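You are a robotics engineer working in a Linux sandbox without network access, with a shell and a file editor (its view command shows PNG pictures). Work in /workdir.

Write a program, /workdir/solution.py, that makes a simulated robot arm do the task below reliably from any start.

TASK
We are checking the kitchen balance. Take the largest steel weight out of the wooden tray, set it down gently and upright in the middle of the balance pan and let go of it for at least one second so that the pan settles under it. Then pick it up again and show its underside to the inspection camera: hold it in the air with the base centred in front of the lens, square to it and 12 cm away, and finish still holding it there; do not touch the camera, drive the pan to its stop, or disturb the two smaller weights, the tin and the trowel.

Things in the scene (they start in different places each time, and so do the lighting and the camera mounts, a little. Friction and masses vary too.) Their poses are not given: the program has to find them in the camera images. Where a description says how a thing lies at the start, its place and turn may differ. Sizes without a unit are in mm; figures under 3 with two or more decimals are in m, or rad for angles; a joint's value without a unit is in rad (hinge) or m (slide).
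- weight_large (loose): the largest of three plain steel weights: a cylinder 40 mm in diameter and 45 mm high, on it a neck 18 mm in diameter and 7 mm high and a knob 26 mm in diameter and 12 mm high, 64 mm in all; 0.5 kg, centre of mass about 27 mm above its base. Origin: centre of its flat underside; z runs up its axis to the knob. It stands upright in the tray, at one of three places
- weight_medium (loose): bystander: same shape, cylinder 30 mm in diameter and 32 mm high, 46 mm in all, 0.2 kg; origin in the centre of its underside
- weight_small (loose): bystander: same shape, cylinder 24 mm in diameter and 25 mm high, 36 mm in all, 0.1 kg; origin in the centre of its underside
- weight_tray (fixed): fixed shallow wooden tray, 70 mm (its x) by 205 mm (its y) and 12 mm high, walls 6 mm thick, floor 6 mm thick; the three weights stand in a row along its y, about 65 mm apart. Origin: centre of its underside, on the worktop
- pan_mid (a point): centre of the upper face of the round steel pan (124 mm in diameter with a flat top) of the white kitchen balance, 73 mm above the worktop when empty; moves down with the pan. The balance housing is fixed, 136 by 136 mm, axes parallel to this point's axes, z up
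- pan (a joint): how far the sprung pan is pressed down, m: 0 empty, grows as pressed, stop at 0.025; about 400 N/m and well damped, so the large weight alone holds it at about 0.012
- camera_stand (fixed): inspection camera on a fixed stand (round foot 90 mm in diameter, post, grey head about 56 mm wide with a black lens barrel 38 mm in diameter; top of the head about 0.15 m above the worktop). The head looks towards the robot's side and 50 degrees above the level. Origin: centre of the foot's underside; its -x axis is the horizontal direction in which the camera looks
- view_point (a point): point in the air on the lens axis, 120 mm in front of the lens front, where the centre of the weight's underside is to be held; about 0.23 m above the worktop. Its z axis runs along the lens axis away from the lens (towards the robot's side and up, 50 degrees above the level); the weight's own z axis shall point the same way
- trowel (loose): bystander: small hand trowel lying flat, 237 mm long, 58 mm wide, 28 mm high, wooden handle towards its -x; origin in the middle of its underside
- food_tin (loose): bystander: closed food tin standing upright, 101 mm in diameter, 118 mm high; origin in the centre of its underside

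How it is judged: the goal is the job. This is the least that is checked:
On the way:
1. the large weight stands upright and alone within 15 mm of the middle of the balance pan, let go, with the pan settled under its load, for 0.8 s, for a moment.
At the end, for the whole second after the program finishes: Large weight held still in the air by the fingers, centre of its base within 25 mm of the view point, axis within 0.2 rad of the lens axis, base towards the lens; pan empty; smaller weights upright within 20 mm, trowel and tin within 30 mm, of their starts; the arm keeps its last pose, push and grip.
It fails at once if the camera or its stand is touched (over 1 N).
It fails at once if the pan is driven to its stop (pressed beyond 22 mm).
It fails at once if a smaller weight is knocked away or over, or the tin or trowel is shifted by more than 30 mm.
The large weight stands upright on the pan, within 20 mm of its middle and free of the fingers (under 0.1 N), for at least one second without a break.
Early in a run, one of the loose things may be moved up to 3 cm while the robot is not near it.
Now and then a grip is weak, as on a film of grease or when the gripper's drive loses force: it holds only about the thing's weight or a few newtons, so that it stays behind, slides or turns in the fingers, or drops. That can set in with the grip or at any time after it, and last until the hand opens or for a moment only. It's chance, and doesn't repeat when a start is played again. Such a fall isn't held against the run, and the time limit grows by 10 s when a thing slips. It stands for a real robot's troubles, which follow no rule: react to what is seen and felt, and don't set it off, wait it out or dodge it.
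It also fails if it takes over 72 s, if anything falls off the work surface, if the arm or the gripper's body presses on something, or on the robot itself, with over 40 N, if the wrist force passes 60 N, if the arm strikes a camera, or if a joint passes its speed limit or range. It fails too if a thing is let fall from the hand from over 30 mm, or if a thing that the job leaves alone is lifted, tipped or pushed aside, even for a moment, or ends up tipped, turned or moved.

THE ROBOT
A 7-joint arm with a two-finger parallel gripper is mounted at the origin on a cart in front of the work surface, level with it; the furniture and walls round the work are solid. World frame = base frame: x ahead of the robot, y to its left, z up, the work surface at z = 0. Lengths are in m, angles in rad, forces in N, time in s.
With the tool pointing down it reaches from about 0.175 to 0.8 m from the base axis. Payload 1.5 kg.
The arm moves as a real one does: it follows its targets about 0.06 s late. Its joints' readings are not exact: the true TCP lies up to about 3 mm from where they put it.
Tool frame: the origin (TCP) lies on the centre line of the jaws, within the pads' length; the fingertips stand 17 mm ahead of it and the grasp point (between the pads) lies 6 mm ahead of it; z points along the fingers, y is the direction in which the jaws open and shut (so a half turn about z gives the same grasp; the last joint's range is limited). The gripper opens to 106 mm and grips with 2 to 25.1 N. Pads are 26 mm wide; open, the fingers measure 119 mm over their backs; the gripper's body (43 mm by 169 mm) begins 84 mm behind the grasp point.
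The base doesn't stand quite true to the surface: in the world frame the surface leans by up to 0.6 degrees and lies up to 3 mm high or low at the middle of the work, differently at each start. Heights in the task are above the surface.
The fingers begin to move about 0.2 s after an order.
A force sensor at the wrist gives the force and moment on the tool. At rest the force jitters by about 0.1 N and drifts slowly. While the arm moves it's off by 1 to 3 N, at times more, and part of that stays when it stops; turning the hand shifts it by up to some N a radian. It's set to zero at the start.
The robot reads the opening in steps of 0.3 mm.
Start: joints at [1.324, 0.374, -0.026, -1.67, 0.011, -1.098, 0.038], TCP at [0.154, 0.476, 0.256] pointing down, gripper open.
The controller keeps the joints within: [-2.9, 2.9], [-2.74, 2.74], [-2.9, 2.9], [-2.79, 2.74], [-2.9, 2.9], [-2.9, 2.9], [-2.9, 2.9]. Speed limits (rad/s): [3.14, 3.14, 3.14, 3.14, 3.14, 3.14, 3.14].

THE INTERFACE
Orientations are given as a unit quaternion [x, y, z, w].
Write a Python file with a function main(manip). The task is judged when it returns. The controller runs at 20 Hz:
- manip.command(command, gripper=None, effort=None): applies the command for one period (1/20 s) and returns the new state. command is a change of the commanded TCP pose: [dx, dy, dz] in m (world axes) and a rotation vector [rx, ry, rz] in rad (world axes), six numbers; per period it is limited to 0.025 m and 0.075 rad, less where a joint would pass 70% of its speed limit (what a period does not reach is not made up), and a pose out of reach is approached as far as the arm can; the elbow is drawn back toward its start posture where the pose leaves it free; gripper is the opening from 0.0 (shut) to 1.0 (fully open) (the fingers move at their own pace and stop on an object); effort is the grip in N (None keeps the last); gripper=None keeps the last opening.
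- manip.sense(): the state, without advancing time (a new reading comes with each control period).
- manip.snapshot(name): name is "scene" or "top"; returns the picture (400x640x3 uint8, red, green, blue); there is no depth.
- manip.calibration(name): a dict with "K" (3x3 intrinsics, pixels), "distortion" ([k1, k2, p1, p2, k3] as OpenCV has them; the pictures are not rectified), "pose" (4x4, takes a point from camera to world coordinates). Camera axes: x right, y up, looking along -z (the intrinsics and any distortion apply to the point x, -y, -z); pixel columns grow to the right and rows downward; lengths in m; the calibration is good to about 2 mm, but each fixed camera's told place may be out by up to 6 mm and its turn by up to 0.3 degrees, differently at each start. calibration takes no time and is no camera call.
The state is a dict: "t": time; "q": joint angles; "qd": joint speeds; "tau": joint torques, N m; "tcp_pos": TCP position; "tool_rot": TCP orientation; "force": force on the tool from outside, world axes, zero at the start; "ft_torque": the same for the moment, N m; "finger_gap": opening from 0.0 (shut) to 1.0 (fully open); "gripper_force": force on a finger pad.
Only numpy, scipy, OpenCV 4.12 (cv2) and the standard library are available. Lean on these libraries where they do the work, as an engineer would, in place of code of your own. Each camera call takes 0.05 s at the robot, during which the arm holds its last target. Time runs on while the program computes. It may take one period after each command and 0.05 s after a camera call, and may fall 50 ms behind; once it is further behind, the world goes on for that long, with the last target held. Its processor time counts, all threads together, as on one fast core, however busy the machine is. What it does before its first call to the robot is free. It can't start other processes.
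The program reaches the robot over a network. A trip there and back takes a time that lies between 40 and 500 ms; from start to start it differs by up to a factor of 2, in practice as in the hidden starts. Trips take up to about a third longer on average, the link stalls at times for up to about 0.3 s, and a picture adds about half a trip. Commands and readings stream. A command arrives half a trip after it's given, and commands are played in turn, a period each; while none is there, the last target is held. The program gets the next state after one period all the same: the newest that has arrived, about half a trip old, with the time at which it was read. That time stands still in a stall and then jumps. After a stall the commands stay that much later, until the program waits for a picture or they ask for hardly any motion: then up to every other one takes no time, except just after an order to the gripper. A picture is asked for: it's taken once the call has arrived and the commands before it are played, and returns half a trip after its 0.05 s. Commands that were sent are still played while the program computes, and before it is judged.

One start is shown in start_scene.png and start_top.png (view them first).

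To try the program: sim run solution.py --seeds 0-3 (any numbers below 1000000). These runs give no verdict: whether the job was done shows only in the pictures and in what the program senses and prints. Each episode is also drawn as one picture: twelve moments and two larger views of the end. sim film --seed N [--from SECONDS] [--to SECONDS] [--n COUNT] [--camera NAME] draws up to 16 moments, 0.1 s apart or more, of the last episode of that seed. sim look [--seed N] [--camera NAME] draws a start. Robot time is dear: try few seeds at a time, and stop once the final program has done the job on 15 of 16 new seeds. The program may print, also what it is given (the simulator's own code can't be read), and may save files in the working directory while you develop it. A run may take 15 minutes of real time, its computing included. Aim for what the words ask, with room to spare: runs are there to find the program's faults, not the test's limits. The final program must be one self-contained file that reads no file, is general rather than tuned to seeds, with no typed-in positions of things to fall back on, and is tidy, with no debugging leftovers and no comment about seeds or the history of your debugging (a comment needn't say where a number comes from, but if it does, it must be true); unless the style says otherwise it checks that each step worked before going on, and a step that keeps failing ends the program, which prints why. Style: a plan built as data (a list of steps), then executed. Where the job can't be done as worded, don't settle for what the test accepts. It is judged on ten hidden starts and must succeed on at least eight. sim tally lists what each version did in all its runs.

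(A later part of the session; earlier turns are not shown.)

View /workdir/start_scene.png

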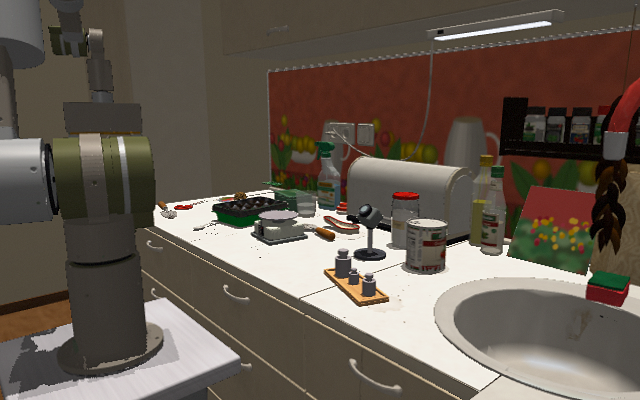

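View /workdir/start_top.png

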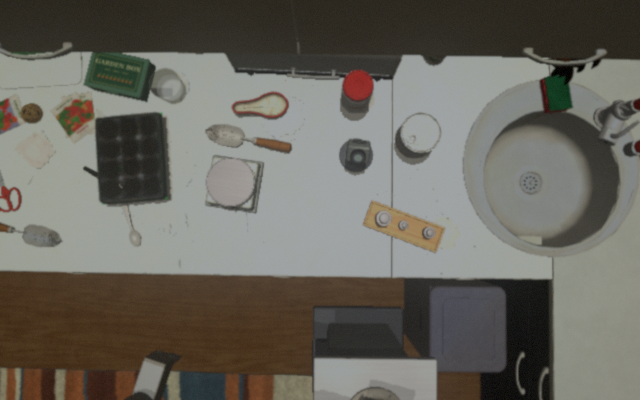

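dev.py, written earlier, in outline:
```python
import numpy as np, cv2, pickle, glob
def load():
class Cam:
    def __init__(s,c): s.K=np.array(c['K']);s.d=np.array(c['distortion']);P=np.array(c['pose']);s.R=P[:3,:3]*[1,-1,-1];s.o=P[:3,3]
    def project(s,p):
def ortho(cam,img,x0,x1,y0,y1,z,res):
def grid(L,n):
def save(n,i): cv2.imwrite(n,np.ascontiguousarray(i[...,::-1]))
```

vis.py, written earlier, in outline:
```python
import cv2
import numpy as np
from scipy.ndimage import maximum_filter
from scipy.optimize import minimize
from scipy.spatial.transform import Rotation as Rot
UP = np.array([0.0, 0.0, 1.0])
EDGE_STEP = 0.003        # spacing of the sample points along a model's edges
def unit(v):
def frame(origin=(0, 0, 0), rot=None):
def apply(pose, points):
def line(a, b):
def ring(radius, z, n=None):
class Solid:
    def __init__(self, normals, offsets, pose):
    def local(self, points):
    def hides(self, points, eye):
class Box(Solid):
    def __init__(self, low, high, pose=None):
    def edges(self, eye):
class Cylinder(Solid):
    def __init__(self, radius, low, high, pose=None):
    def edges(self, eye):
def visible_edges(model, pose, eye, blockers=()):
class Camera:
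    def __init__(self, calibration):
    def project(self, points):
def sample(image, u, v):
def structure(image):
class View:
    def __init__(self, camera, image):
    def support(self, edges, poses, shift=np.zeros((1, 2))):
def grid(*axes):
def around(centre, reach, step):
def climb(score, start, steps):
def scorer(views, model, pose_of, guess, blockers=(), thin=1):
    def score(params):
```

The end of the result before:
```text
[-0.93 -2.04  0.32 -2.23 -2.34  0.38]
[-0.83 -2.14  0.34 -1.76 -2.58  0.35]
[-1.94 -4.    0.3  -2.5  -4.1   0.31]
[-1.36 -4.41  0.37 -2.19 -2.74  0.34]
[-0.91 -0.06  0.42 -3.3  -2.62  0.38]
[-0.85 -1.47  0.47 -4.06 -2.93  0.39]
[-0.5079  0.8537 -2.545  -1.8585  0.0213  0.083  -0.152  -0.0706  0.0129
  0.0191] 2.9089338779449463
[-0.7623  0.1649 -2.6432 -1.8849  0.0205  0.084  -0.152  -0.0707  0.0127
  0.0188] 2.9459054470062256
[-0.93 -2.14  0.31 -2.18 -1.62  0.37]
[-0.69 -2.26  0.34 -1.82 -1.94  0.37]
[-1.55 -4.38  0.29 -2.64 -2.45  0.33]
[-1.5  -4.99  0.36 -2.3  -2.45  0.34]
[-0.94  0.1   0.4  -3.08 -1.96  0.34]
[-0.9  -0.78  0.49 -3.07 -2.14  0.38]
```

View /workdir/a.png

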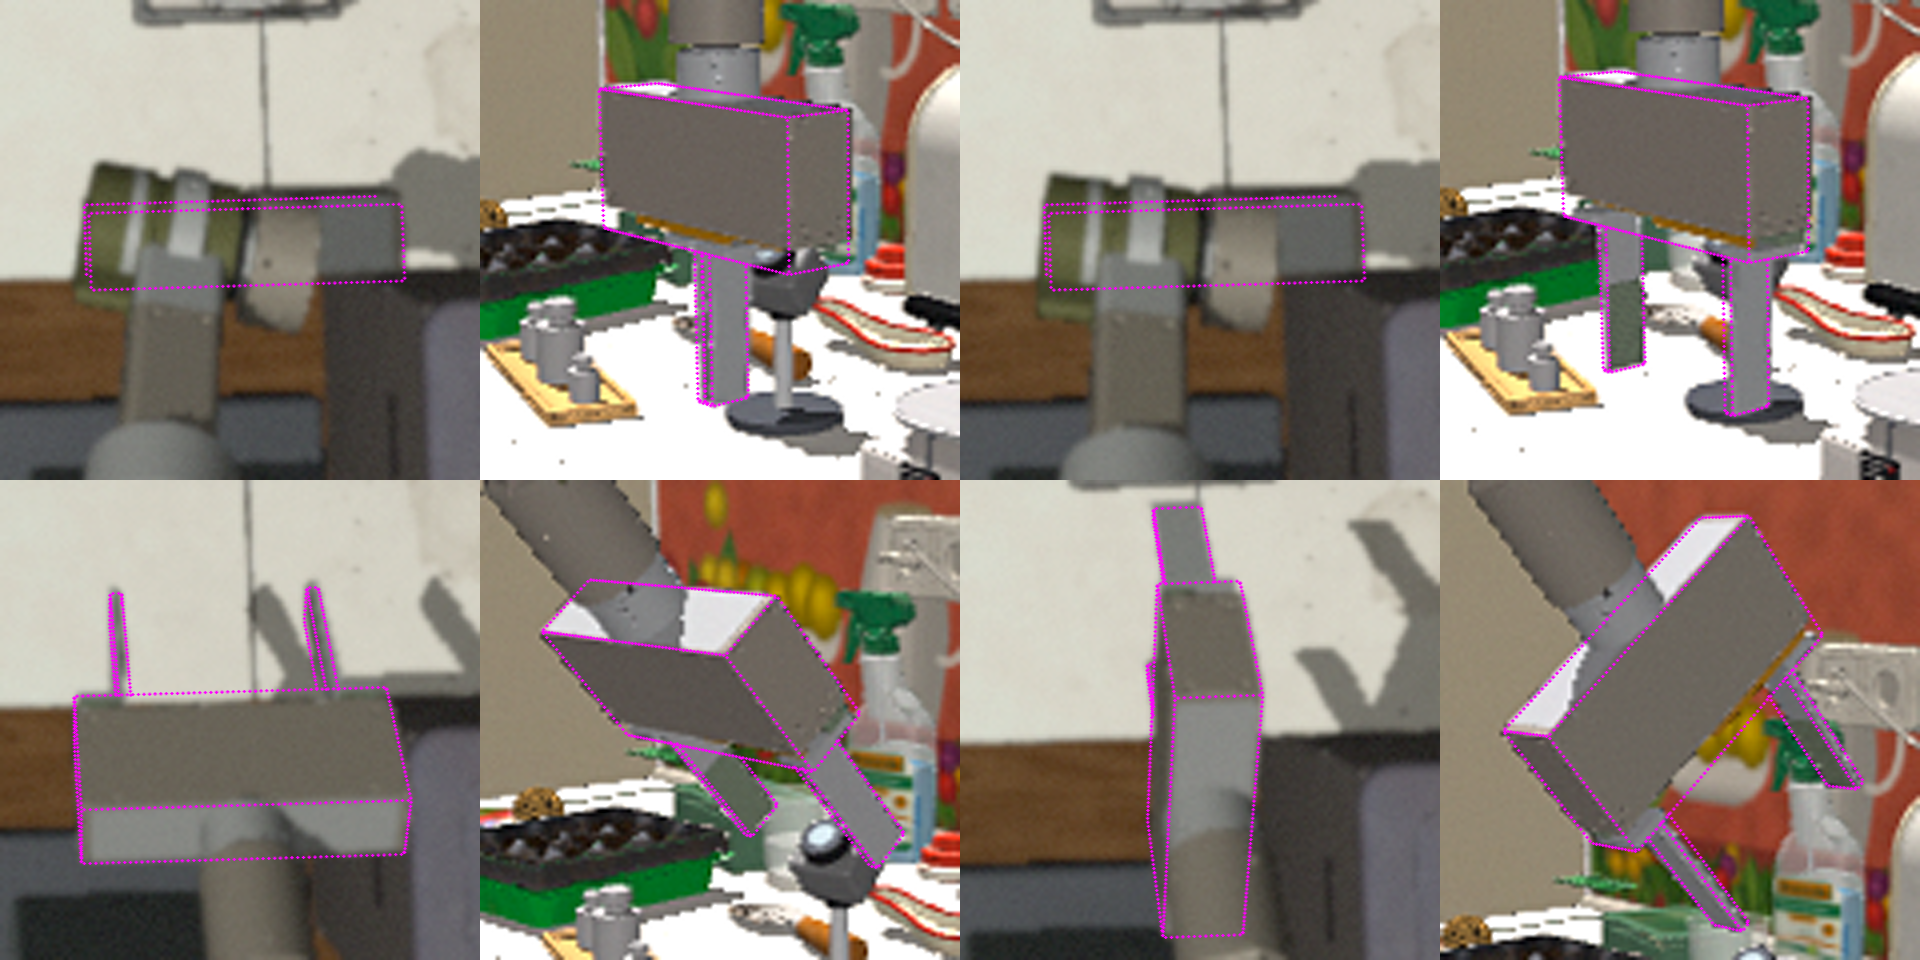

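```bash
cd /workdir; cat > t_stand.py <<'E'
import dev
from dev import load,draw,save
from vis import *
import pickle
D=load()
V=[[View(Camera(d['cal'][n]),np.mean(d['img'][n],0)) for n in('top','scene')] for d in D]
init=[(.63,.22),(.692,.128),(.696,.23),(.688,.108),(.712,.064),(.706,.198),(.628,.118),(.66,.126),(.676,.118),(.662,.1),(.672,.224),(.676,.018),(.726,.14),(.68,.13),(.714,.09),(.712,.184)]
def stand(p):
    H=frame((p[0],0,p[1]),Rot.from_euler('y',-np.radians(40)))
    return [Cylinder(.045,0,p[2]),Cylinder(p[3],p[2],.1),Box((-p[4],-p[5],-p[6]),(p[4],p[5],-p[7]),H),Cylinder(.019,-p[7],0,H),Cylinder(p[8],-.001,0.0002,H)]
p=np.array([-.024,.138,.008,.006,.025,.028,.06,.016,.012])
def sc(v,m,x0):
    T=standing(np.array([[x0[0],x0[1],0,x0[2]]]))[0]
    E=[visible_edges(m,T,w.camera.eye) for w in v]
    def f(X):
        P=standing(np.c_[X[:,:2],0*X[:,0],X[:,2]])
        return v[0].support(E[0],P).mean(1)+v[1].support(E[1],P,X[:,3:5]).mean(1)
    return f,E
X=[]
for v,xy in zip(V,init):
    m=stand(p);T=standing(np.array([[*xy,0,0]]))[0]
    f=scorer(v[:1],m,standing,[*xy,0,0]);G=grid(around(xy[0],.01,.002),around(xy[1],.01,.002),[0],around(0,.5,.1));g=G[f(G).argmax()]
    f,_=sc(v,m,g[[0,1,3]]);G=grid([g[0]],[g[1]],around(g[3],.3,.1),around(0,7,1),around(0,7,1));X.append(G[f(G).argmax()])
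for it in range(4):
    m=stand(p)
    for i,v in enumerate(V): X[i],q=climb(sc(v,m,X[i])[0],X[i],[.001,.001,.05,.5,.5])
    p,q=climb(lambda P:[sum(sc(v,stand(P[0]),x)[0](x[None])[0] for v,x in list(zip(V,X))[it%2::2])],p,[.0015]*9);print(p.round(4),q/8,flush=True)
print(np.round(X,3))
I=[[],[]]
for v,x in zip(V,X):
    v[1].camera.shift=x[3:]
    for k in (0,1): I[k].append(draw(v[k],[(stand(p),standing(np.array([[x[0],x[1],0,x[2]]]))[0])],*((7,20),(4,35))[k]))
save('a.png',dev.grid(I[0][:7]+I[1][:7]+I[0][7:14]+I[1][7:14],7))
pickle.dump(X,open('data/standX.pkl','wb'))
E
time python3 t_stand.py
```

View /workdir/a.png

```text
[-0.0237  0.1389  0.0076  0.0054  0.0217  0.0259  0.0485  0.0174  0.0103] 0.917310893535614
[-0.0236  0.1389  0.0076  0.0055  0.0215  0.0262  0.0486  0.0172  0.0113] 0.8976278901100159
[-0.0237  0.1389  0.0076  0.0056  0.0215  0.0261  0.0486  0.0171  0.0112] 0.9268580675125122
[-0.0237  0.1389  0.0076  0.0056  0.0215  0.0261  0.0486  0.0171  0.0112] 0.8991942405700684
[[ 6.300e-01  2.240e-01  3.190e-01 -2.748e+00  3.460e-01]
 [ 6.920e-01  1.310e-01 -8.400e-02  2.620e-01 -1.382e+00]
 [ 6.970e-01  2.270e-01  1.760e-01  3.301e+00  8.930e-01]
 [ 6.860e-01  1.070e-01  5.100e-02 -2.415e+00  1.257e+00]
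 [ 7.110e-01  6.400e-02 -3.000e-03 -1.460e-01 -5.400e-01]
 [ 7.030e-01  1.950e-01  2.540e-01 -4.650e-01  1.229e+00]
 [ 6.290e-01  1.180e-01  2.300e-02 -1.752e+00 -1.918e+00]
 [ 6.580e-01  1.260e-01  1.800e-02 -1.013e+00  1.308e+00]
 [ 6.740e-01  1.140e-01 -1.470e-01  1.318e+00 -1.126e+00]
 [ 6.600e-01  1.000e-01 -2.260e-01  6.160e-01  5.260e-01]
 [ 6.730e-01  2.240e-01  2.880e-01 -2.867e+00 -1.500e-02]
 [ 6.740e-01  2.100e-02  6.500e-02  6.020e-01  2.209e+00]
 [ 7.210e-01  1.390e-01  2.770e-01  1.204e+00  7.820e-01]
 [ 6.770e-01  1.290e-01 -3.190e-01  1.320e-01 -6.350e-01]
 [ 7.130e-01  9.000e-02  3.460e-01 -1.014e+00  2.300e-01]
 [ 7.100e-01  1.790e-01  2.070e-01  2.780e+00  1.042e+00]]

real	0m30.431s
user	0m30.630s
sys	0m0.383s
```

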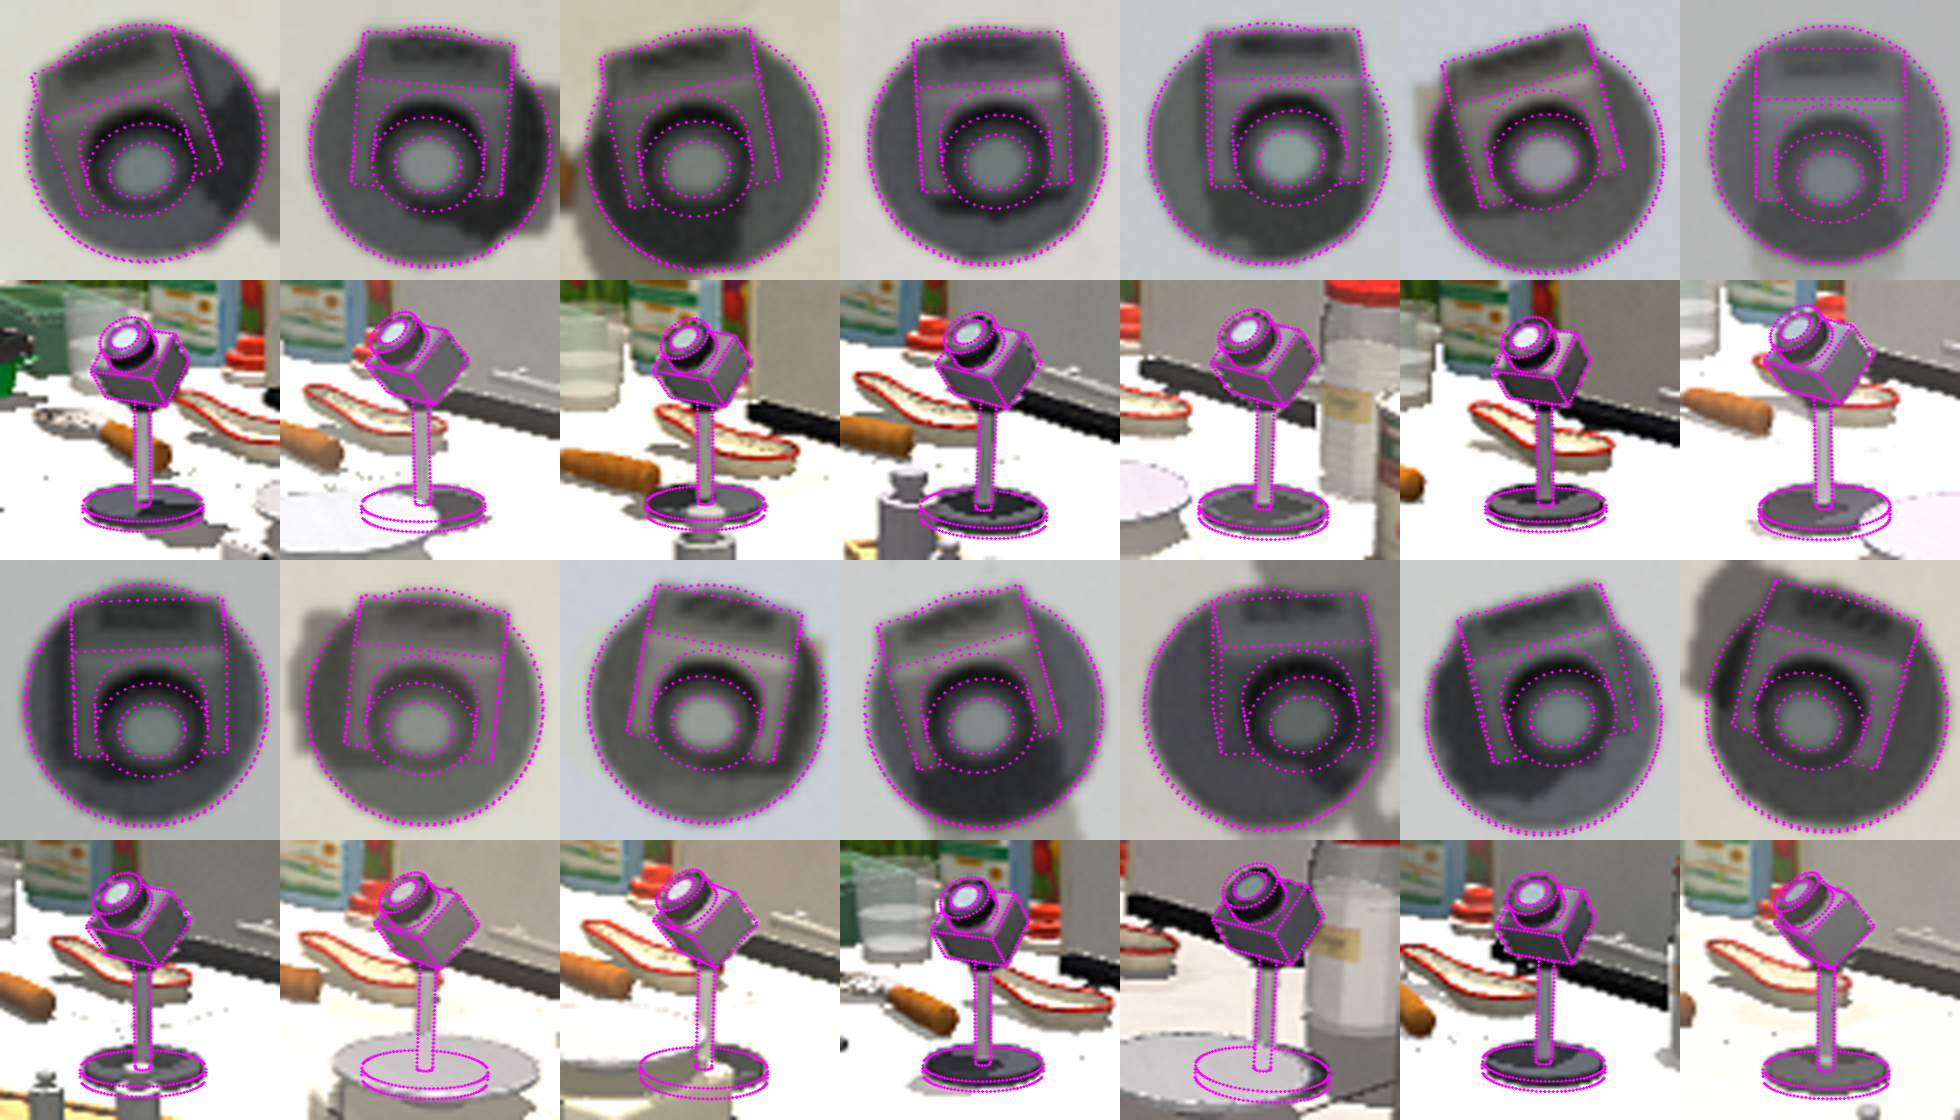

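```bash
cd /workdir; cat > find.py <<'E'
from vis import *

class Failure(Exception):
    pass

def weight_model(radius, body, total):
    neck = body + (total - body) * 7 / 19
    return [Cylinder(radius, 0, body), Cylinder(0.45 * radius, body, neck), Cylinder(0.65 * radius, neck, total)]

LARGE, MEDIUM, SMALL = weight_model(0.020, 0.045, 0.064), weight_model(0.015, 0.032, 0.046), weight_model(0.012, 0.025, 0.036)
LENS = frame((-0.0237, 0, 0.1385), Rot.from_euler("y", -40, degrees=True))
STAND = [Cylinder(0.045, 0, 0.008), Cylinder(0.0056, 0.008, 0.1), Box((-0.0215, -0.026, -0.049), (0.0215, 0.026, -0.017), LENS),
         Cylinder(0.019, -0.017, 0, LENS), Cylinder(0.011, -0.001, 0.0002, LENS)]
BALANCE = [Box((-0.068, -0.068, 0), (0.068, 0.068, 0.01)), Box((-0.06, -0.06, 0.01), (0.06, 0.06, 0.043)), Cylinder(0.062, 0.070, 0.073)]
TRAY = [Box((-0.035, -0.1025, 0), (0.035, 0.1025, 0.012))]
TRAY_FLOOR = 0.006
MAP_STEP = 0.003
MAP_X, MAP_Y = np.arange(0.3, 0.85, MAP_STEP), np.arange(-0.45, 0.65, MAP_STEP)


def map_points(z):
    return grid(MAP_X, MAP_Y, [z]).reshape(len(MAP_X), len(MAP_Y), 3)


def peaks(score, count):
    """Places (x, y) of the highest local maxima of a map."""
    i, j = np.nonzero(score == maximum_filter(score, 11))
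    best = np.argsort(-score[i, j])[:count]
    return np.c_[MAP_X[i[best]], MAP_Y[j[best]]]


def circle_map(view, radius, z):
    """Support for a level circle at each place of the map."""
    places = map_points(z).reshape(-1, 3)
    score = [view.support(ring(radius, 0, 24), frame(part)).mean(1) for part in np.array_split(places, 8)]
    return np.concatenate(score).reshape(len(MAP_X), len(MAP_Y))


def fit_standing(views, model, places, yaws, z=0.0, blockers=()):
    """Best (x, y, z, yaw) of a standing model near any of the places, and its support."""
    trials = []
    for x, y in places:
        for yaw in yaws:
            tries = grid(around(x, 0.004, 0.002), around(y, 0.004, 0.002), [z], around(yaw, 0.1, 0.1))
            score = scorer(views[:1], model, standing, (x, y, z, yaw), blockers, thin=3)(tries)
            trials.append((score.max(), *tries[score.argmax()]))
    best = np.array(max(trials)[1:])
    score = scorer(views, model, standing, best, blockers)
    tries = best + grid([0], [0], around(0, 0.008, 0.002), around(0, 0.05, 0.05))
    return climb(score, tries[score(tries).argmax()], [0.001, 0.001, 0.001, 0.03])


def find_balance(views):
    score = sum(circle_map(v, 0.062, 0.073) for v in views)
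    return fit_standing(views, BALANCE, peaks(score, 4), np.arange(-0.6, 0.95, 0.3))


def find_stand(views, blockers):
    top = views[0]
    grey = sample(top.image, *top.camera.project(map_points(0.0))).mean(2)
    dark = cv2.blur(grey, (19, 19)) < 0.75 * np.median(grey)
    return fit_standing(views, STAND, peaks(circle_map(top, 0.045, 0.005) * dark, 3), np.arange(-0.9, 0.95, 0.3), blockers=blockers)


def woodiness(view, points):
    """How much redder than blue the points look, the worktop's own tint taken out."""
    white = np.median(sample(view.image, *view.camera.project(map_points(0.0)[::4, ::4])), axis=(0, 1))
    colour = sample(view.image, *view.camera.project(points)) / white
    return (colour[..., 0] - colour[..., 2]) / (colour[..., 0] + colour[..., 2] + 0.05)


def find_tray(views):
    wood = (woodiness(views[0], map_points(0.01)) > 0.12).astype(np.float32)
    offsets = grid(around(0, 0.12, MAP_STEP), around(0, 0.12, MAP_STEP)).reshape(81, 81, 2)
    trials = []
    for yaw in np.arange(-np.pi / 2, np.pi / 2, 0.1):
        outside = (np.abs(offsets @ Rot.from_euler("z", yaw).as_matrix()[:2, :2]) - TRAY[0].span[1, :2]).max(2)
        inner, outer = (outside < 0) & (outside > -0.012), (outside > 0.003) & (outside < 0.015)
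        score = cv2.filter2D(wood, -1, (inner / inner.sum() - outer / outer.sum()).astype(np.float32))
        i, j = np.unravel_index(score.argmax(), score.shape)
        trials.append((score[i, j], MAP_X[i], MAP_Y[j], yaw))
    match, x, y, yaw = max(trials)
    return fit_standing(views, TRAY, [(x, y)], [yaw])[0], match


def find_weights(views, tray, blockers):
    """The places of the three weights in the tray, largest first, and how well the largest matches."""
    step = 0.001
    xs, ys = around(0, 0.045, step), around(0, 0.115, step)
    pose = standing(tray[None])[0]
    free = np.ones((len(xs), len(ys)), bool)
    found, matches = [], []
    for model in (LARGE, MEDIUM, SMALL):
        radius = model[0].radius
        points = apply(pose, grid(xs, ys, [TRAY_FLOOR + 0.6 * model[0].high])).reshape(len(xs), len(ys), 3)
        wood = woodiness(views[0], points)
        steel = np.clip(1.5 - 2 * wood / np.median(wood[20:-20, 20:-20]), 0, 1)
        r = np.linalg.norm(grid(around(0, 0.03, step), around(0, 0.03, step)), axis=1).reshape(61, 61)
        inner, outer = r < radius, (r > radius + 0.002) & (r < radius + 0.007)
        score = cv2.filter2D(steel, -1, (inner / inner.sum() - 0.5 * outer / outer.sum()).astype(np.float32))
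        score[~free] = -1
        i, j = np.unravel_index(score.argmax(), score.shape)
        free &= np.linalg.norm(points - points[i, j], axis=2) > radius + 0.010
        found.append(np.r_[points[i, j, :2], tray[2] + TRAY_FLOOR])
        matches.append(score[i, j])
    others = [*blockers, (TRAY, pose), (MEDIUM, frame(found[1])), (SMALL, frame(found[2]))]
    found[0], support = climb(scorer(views, LARGE, standing, found[0], others), found[0], [0.001] * 3)
    return found, matches, support
E
cat > t_find.py <<'E'
import dev,time,pickle
from dev import load,draw,save
from find import *
np.set_printoptions(precision=3,suppress=True,linewidth=200)
D=load();X=pickle.load(open('data/standX.pkl','rb'))
I=[]
for d,x in zip(D,X):
    v=[View(Camera(d['cal'][n]),d['img'][n][0]) for n in('top','scene')];v[1].camera.shift=x[3:]
    t=[time.process_time()]
    b,qb=find_balance(v);t+=[time.process_time()];B=(BALANCE,standing(b[None])[0])
    s,qs=find_stand(v,[B]);t+=[time.process_time()]
    tr,qt=find_tray(v);t+=[time.process_time()]
    w,mw,qw=find_weights(v,tr,[B]);t+=[time.process_time()]
    print(b,'%.2f'%qb,s,'%.2f'%qs,tr,'%.2f'%qt,w[0],np.array(mw),'%.2f'%qw,np.diff(t).round(2))
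    W=[(TRAY,standing(tr[None])[0])]+[(m,frame(p)) for m,p in zip((LARGE,MEDIUM,SMALL),w)]
    I+=[draw(v[0],[B],3,40),draw(v[1],[B],3,40,1),draw(v[0],W,3,40),draw(v[1],W,3,40,1)]
save('a.png',dev.grid(I,8))
E
python3 t_find.py
```

View /workdir/a.png

```text
[ 0.598 -0.02   0.     0.007] 0.47 [0.63  0.224 0.    0.331] 0.46 [ 0.549  0.403  0.002 -0.318] 0.87 [0.554 0.407 0.008] [0.954 0.966 0.973] 0.26 [0.31 0.22 0.1  0.02]
[ 0.478 -0.01   0.003  1.014] 0.50 [ 0.692  0.131 -0.001 -0.089] 0.44 [0.558 0.289 0.002 0.181] 0.87 [0.553 0.294 0.006] [0.976 0.993 0.989] 0.32 [0.29 0.18 0.11 0.02]
[0.533 0.387 0.004 0.515] 0.48 [0.697 0.226 0.    0.161] 0.45 [ 0.519 -0.005  0.002 -0.437] 0.89 [0.545 0.055 0.007] [0.991 0.989 0.988] 0.34 [0.29 0.18 0.11 0.02]
[0.566 0.328 0.001 0.201] 0.48 [0.686 0.108 0.001 0.059] 0.47 [ 0.544 -0.005 -0.001 -0.39 ] 0.90 [0.565 0.056 0.003] [0.991 0.986 0.963] 0.33 [0.26 0.17 0.1  0.02]
[ 0.512  0.024  0.005 -0.602] 0.50 [ 0.711  0.064 -0.    -0.008] 0.50 [ 0.559  0.285  0.004 -0.525] 0.87 [0.568 0.29  0.006] [0.985 0.971 0.965] 0.37 [0.29 0.18 0.11 0.02]
[ 0.445  0.364  0.003 -0.045] 0.50 [ 0.703  0.195 -0.     0.254] 0.51 [ 0.491 -0.097 -0.001 -0.381] 0.91 [ 0.469 -0.157  0.006] [0.981 0.972 0.964] 0.41 [0.28 0.17 0.11 0.02]
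[ 0.531 -0.107  0.005 -0.055] 0.43 [ 0.629  0.117 -0.    -0.004] 0.42 [ 0.486  0.208  0.003 -0.525] 0.84 [0.497 0.21  0.007] [0.984 0.976 0.948] 0.34 [0.3  0.17 0.11 0.02]
[0.477 0.445 0.006 0.002] 0.48 [0.658 0.126 0.001 0.015] 0.45 [0.528 0.082 0.    0.316] 0.94 [0.511 0.145 0.006] [0.971 0.969 0.942] 0.37 [0.26 0.16 0.11 0.02]
[ 0.533 -0.036  0.004 -0.36 ] 0.47 [ 0.674  0.114  0.001 -0.137] 0.42 [0.551 0.355 0.004 0.575] 0.82 [0.554 0.36  0.009] [0.965 0.991 0.991] 0.29 [0.28 0.18 0.11 0.02]
[0.517 0.045 0.006 0.122] 0.45 [ 0.66   0.1    0.001 -0.229] 0.49 [ 0.593  0.376  0.002 -0.389] 0.93 [0.591 0.385 0.006] [0.984 0.977 0.956] 0.40 [0.29 0.18 0.11 0.02]
[ 0.568  0.403  0.004 -0.066] 0.47 [ 0.673  0.224 -0.     0.284] 0.50 [ 0.458 -0.112  0.001  0.071] 0.88 [ 0.464 -0.108  0.007] [0.985 0.988 0.964] 0.39 [0.3  0.21 0.11 0.02]
[ 0.502 -0.081  0.002 -0.609] 0.48 [0.674 0.021 0.    0.06 ] 0.44 [ 0.471  0.425 -0.    -0.003] 0.89 [0.476 0.371 0.004] [0.969 0.98  0.98 ] 0.30 [0.32 0.2  0.11 0.03]
[ 0.607  0.339 -0.001 -0.181] 0.51 [0.721 0.139 0.    0.278] 0.51 [ 0.456 -0.077 -0.001 -0.255] 0.91 [ 0.452 -0.079  0.006] [0.977 0.985 0.986] 0.40 [0.3  0.18 0.11 0.02]
[0.511 0.328 0.002 0.302] 0.48 [ 0.677  0.129  0.    -0.325] 0.48 [ 0.577 -0.09   0.     0.215] 0.92 [ 0.592 -0.15   0.006] [0.927 0.989 0.997] 0.33 [0.28 0.18 0.11 0.02]
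[ 0.465  0.45   0.002 -0.379] 0.51 [ 0.713  0.09  -0.     0.337] 0.49 [ 0.502 -0.109 -0.001 -0.24 ] 0.87 [ 0.519 -0.05   0.006] [0.965 0.979 0.989] 0.38 [0.3  0.17 0.1  0.02]
[ 0.544 -0.05  -0.002 -0.152] 0.46 [0.71  0.179 0.    0.202] 0.45 [ 0.447  0.165 -0.001 -0.393] 0.88 [0.449 0.155 0.009] [0.986 0.973 0.96 ] 0.34 [0.29 0.19 0.11 0.02]
```

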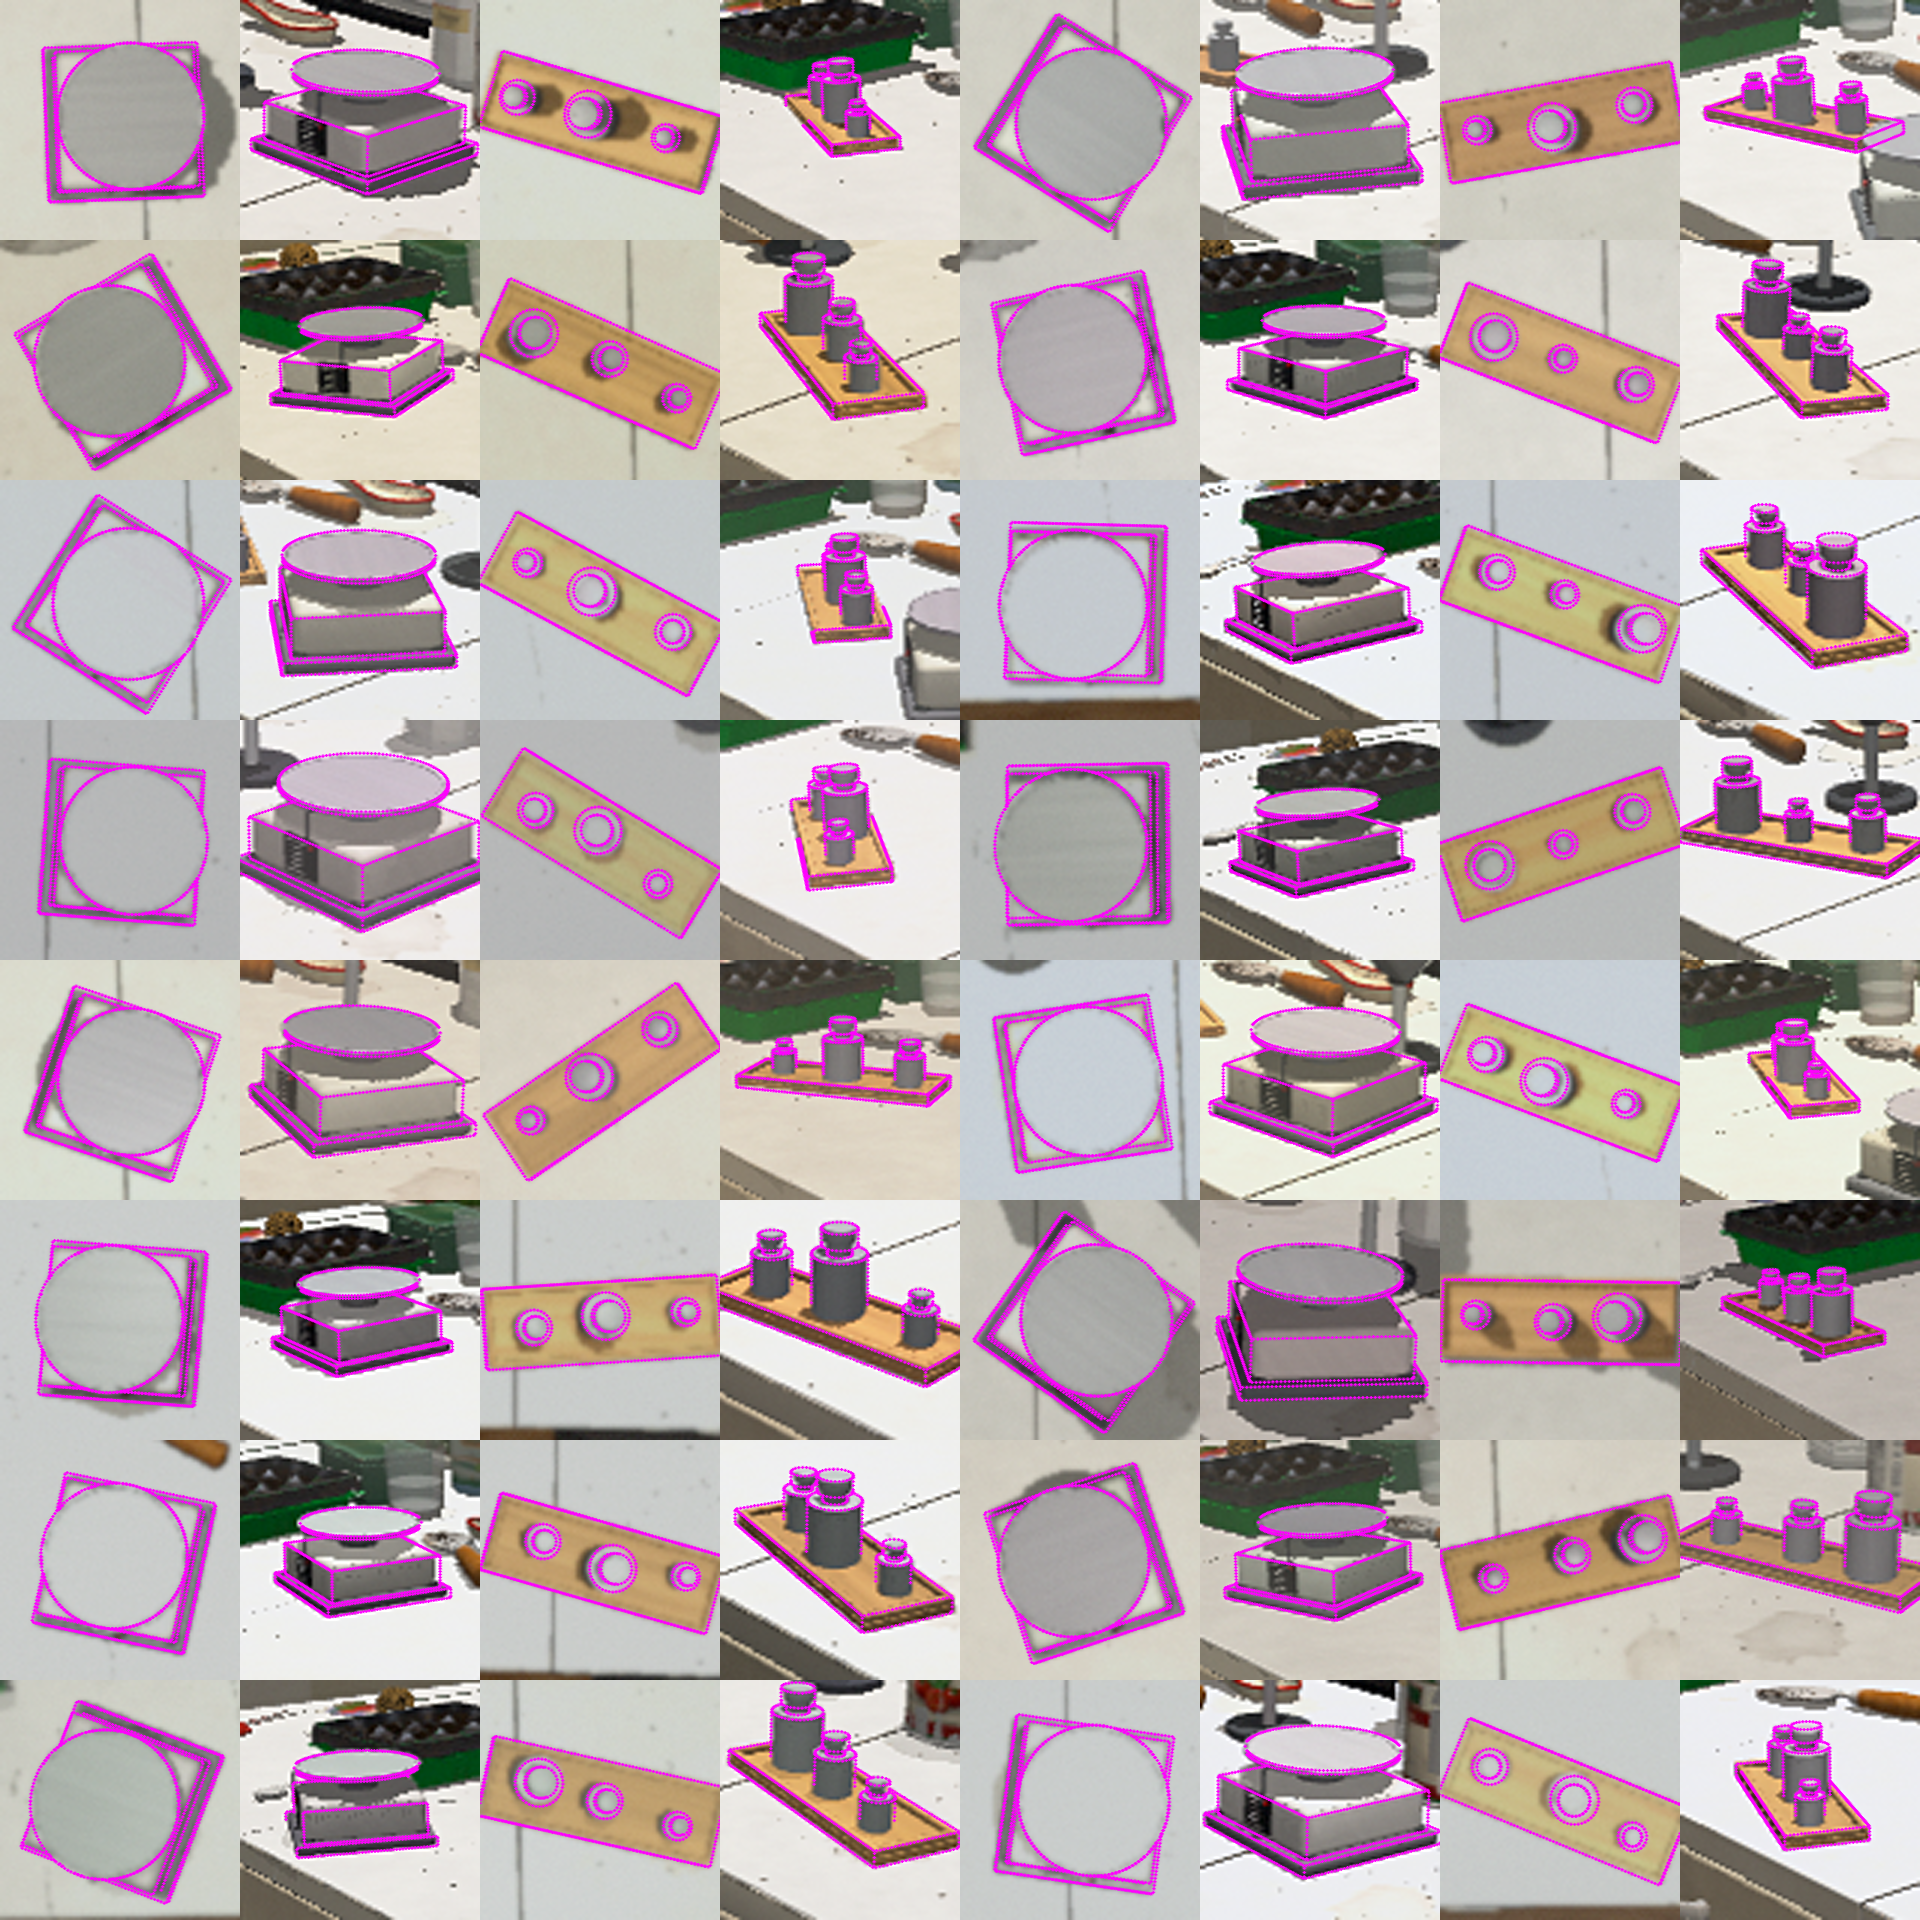

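```bash
cd /workdir; cat > t_bal.py <<'E'
import dev,time,pickle
from dev import load,draw,save
from find import *
np.set_printoptions(precision=4,suppress=True,linewidth=200)
D=load();X=pickle.load(open('data/standX.pkl','rb'))
V=[];B=[]
for d,x in zip(D,X):
    v=[View(Camera(d['cal'][n]),d['img'][n][0]) for n in('top','scene')];v[1].camera.shift=x[3:]
    V.append(v);B.append(find_balance(v)[0])
def bal(p): return [Box((-p[0],-p[0],p[5]),(p[0],p[0],p[1])),Box((-p[2],-p[2],p[1]),(p[2],p[2],p[3])),Cylinder(.062,p[4],.073)]
p=np.array([.068,.011,.06,.045,.071,0.001])
for it in range(3):
    p,q=climb(lambda P:[sum(scorer(v,bal(P[0]),standing,b)(b[None])[0] for v,b in list(zip(V,B))[it%2::2])],p,[.0015]*6);print(p,q/8)
    B=[climb(scorer(v,bal(p),standing,b),b,[.001,.001,.001,.02])[0] for v,b in zip(V,B)];print(np.array(B)[:,2])
E
python3 t_bal.py; cat > t_kin.py <<'E'
import pickle,numpy as np
from scipy.spatial.transform import Rotation as R
from scipy.optimize import least_squares
np.set_printoptions(precision=4,suppress=True,linewidth=200)
d=pickle.load(open('data/h.pkl','rb'));L=d['log']
for s,p,q in L[:110:3]: print(s['t'],s['tcp_pos']-p,p,np.abs(s['qd']).max().round(3),s['force'])
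print([round(s['finger_gap']*106,1) for s,p,q in L[88:118]])
def fk(q,p):
    r=R.identity();x=np.zeros(3)
    for ax,a,l in zip([[0,0,1],[0,1,0],[0,0,1],[0,-1,0],[0,0,1],[0,-1,0],[0,0,1]],q,[p[0],p[1],0,p[2],0,p[3],0]):
        r=r*R.from_rotvec(np.array(ax)*a);x=x+r.apply([0,0,l])
    return x,r
r=least_squares(lambda p:np.concatenate([fk(s['q'],p)[0]-s['tcp_pos'] for s,_,_ in L[::10]]),[.3]*4);print(r.x,np.abs(r.fun).max())
for s,_,_ in L[::60]: print((fk(s['q'],r.x)[1].inv()*R.from_quat(s['tool_rot'])).as_rotvec())
E
python3 t_kin.py
```

```text
[ 0.0683  0.0083  0.0589  0.0451  0.0702 -0.0005] 0.4913490414619446
[-0.      0.0025  0.0032 -0.0003  0.0055  0.0041  0.0047  0.0063  0.0035  0.0052  0.0036  0.003  -0.0008  0.0019  0.0028 -0.0011]
[ 0.0684  0.0086  0.0576  0.0447  0.07   -0.0008] 0.4998610317707062
[ 0.      0.0025  0.0051  0.0009  0.0048  0.0042  0.005   0.0072  0.0036  0.0051  0.0043  0.0032 -0.0011  0.0021  0.0023 -0.0013]
[ 0.0683  0.0085  0.0577  0.0447  0.0695 -0.0006] 0.49446675181388855
[ 0.0001  0.0026  0.0053  0.0014  0.0049  0.0043  0.0052  0.0073  0.0037  0.0052  0.0043  0.0032 -0.0009  0.0021  0.0025 -0.0013]
0.3083 [-0.0001  0.0001  0.    ] [0.1525 0.4727 0.253 ] 0.002 [-0.0743 -0.0758 -0.2516]
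0.45 [-0.0022  0.0023  0.0001] [0.1546 0.4704 0.253 ] 0.029 [ 0.0926 -0.1041 -0.3026]
0.6083 [-0.0063  0.0099  0.0018] [0.1625 0.4617 0.2529] 0.177 [-0.4371  0.4754 -0.3605]
0.75 [-0.0118  0.017   0.0023] [0.1781 0.4445 0.2527] 0.367 [ 0.0061 -0.1509 -0.362 ]
0.9083 [-0.0167  0.0225  0.0026] [0.2014 0.4188 0.2524] 0.616 [ 0.8744 -0.655   0.0438]
1.0583 [-0.0211  0.0275  0.003 ] [0.2311 0.3862 0.2521] 0.84 [-0.793  -0.4311  0.5056]
1.2083 [-0.0236  0.0304  0.0033] [0.2647 0.3491 0.2517] 1.017 [-1.7543 -0.7671  0.125 ]
1.3583 [-0.024   0.0307  0.0034] [0.2993 0.311  0.2512] 1.108 [-0.871  -0.4734 -2.1413]
1.5083 [-0.0221  0.0285  0.0035] [0.3319 0.2751 0.2508] 1.086 [ 0.6725 -0.0504 -1.3606]
1.6583 [-0.0192  0.0232  0.0033] [0.3596 0.2445 0.2505] 0.947 [-0.691  -0.6971 -0.7664]
1.8083 [-0.0136  0.0174  0.0031] [0.3805 0.2215 0.2502] 0.721 [ 0.8291  0.4439 -1.159 ]
1.9583 [-0.0078  0.0107  0.0028] [0.3934 0.2073 0.2501] 0.457 [-0.4885 -0.237   0.2865]
2.1083 [-0.0023  0.0042  0.0028] [0.3991 0.201  0.25  ] 0.212 [ 0.3813 -0.7438 -0.7848]
2.2583 [0.001  0.0023 0.0027] [0.4  0.2  0.25] 0.049 [-0.2177  0.0991  0.0753]
2.4083 [0.0013 0.0032 0.0025] [0.4  0.2  0.25] 0.032 [-0.2739  0.2601  0.1682]
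2.5583 [0.0017 0.0033 0.0024] [0.4  0.2  0.25] 0.026 [ 0.0185  0.0708 -0.0206]
2.7083 [0.0021 0.0033 0.0023] [0.4  0.2  0.25] 0.024 [-0.0564  0.1838 -0.1391]
2.8583 [0.0023 0.0038 0.0031] [0.4    0.1995 0.2497] 0.024 [-0.0968  0.1593 -0.0869]
3.0 [0.002  0.0092 0.0065] [0.4    0.1929 0.2454] 0.058 [0.1862 0.1279 0.3021]
3.1583 [0.002  0.0177 0.0117] [0.4    0.1756 0.2342] 0.224 [0.2581 0.2261 0.8291]
3.3083 [0.0022 0.0248 0.0175] [0.4    0.1477 0.216 ] 0.412 [ 0.5236 -0.8781  0.7569]
3.4583 [0.0023 0.0298 0.0208] [0.4    0.1125 0.1931] 0.58 [-0.1189  0.7392  0.5504]
3.6083 [0.0023 0.0305 0.0214] [0.4    0.0753 0.1689] 0.678 [-0.366  -0.242   0.2254]
3.7583 [0.0023 0.0268 0.0191] [0.4    0.042  0.1473] 0.657 [-0.4042  0.5932  0.2172]
3.9083 [0.0023 0.019  0.0145] [0.4    0.0173 0.1313] 0.512 [-0.1195  1.0008  1.0895]
4.05 [0.0022 0.011  0.0095] [0.4    0.0038 0.1225] 0.321 [ 1.5514 -0.906  -1.0233]
4.2083 [0.0021 0.0037 0.0042] [0.4    0.0001 0.12  ] 0.107 [-0.2731  0.3005  0.1084]
4.3583 [0.0022 0.0029 0.0028] [0.4  0.   0.12] 0.022 [ 0.0666 -0.0213  0.0375]
4.5083 [0.002  0.0034 0.0024] [0.4  0.   0.12] 0.017 [0.1111 0.3982 0.3613]
4.65 [0.0018 0.0032 0.0022] [0.4  0.   0.12] 0.015 [0.392  0.1043 0.2475]
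5.0917 [0.0019 0.0029 0.0025] [0.4  0.   0.12] 0.001 [0.4002 0.198  0.2105]
5.2417 [0.0019 0.0029 0.0025] [0.4  0.   0.12] 0.014 [0.2989 0.1847 0.0656]
5.3833 [0.0018 0.0029 0.0025] [0.4  0.   0.12] 0.014 [0.2091 0.1121 0.1138]
5.5417 [0.0019 0.0028 0.0025] [0.4  0.   0.12] 0.013 [0.0917 0.1607 0.1868]
5.6917 [0.0019 0.0028 0.0025] [0.4  0.   0.12] 0.012 [0.2207 0.257  0.2632]
5.8417 [0.0019 0.0028 0.0025] [0.4  0.   0.12] 0.012 [0.2746 0.2048 0.2479]
5.9917 [0.0019 0.0029 0.0025] [0.4  0.   0.12] 0.011 [0.1847 0.1631 0.3764]
[106.2, 106.2, 106.2, 106.2, 106.2, 106.2, 106.2, 103.4, 95.3, 83.5, 72.7, 61.9, 52.4, 39.6, 28.4, 18.9, 6.8, 2.4, 0.7, 0.3, 0.3, 0.3, 0.3, 0.3, 0.3, 0.3, 0.3, 0.3, 0.3, 0.3]
[0.3812 0.3458 0.4019 0.2479] 0.03024666930703885
[-0.     -0.      3.1416]
[0.     0.     3.1416]
[-0.      0.      3.1416]
[0.     0.     3.1416]
[0.     0.     3.1416]
```

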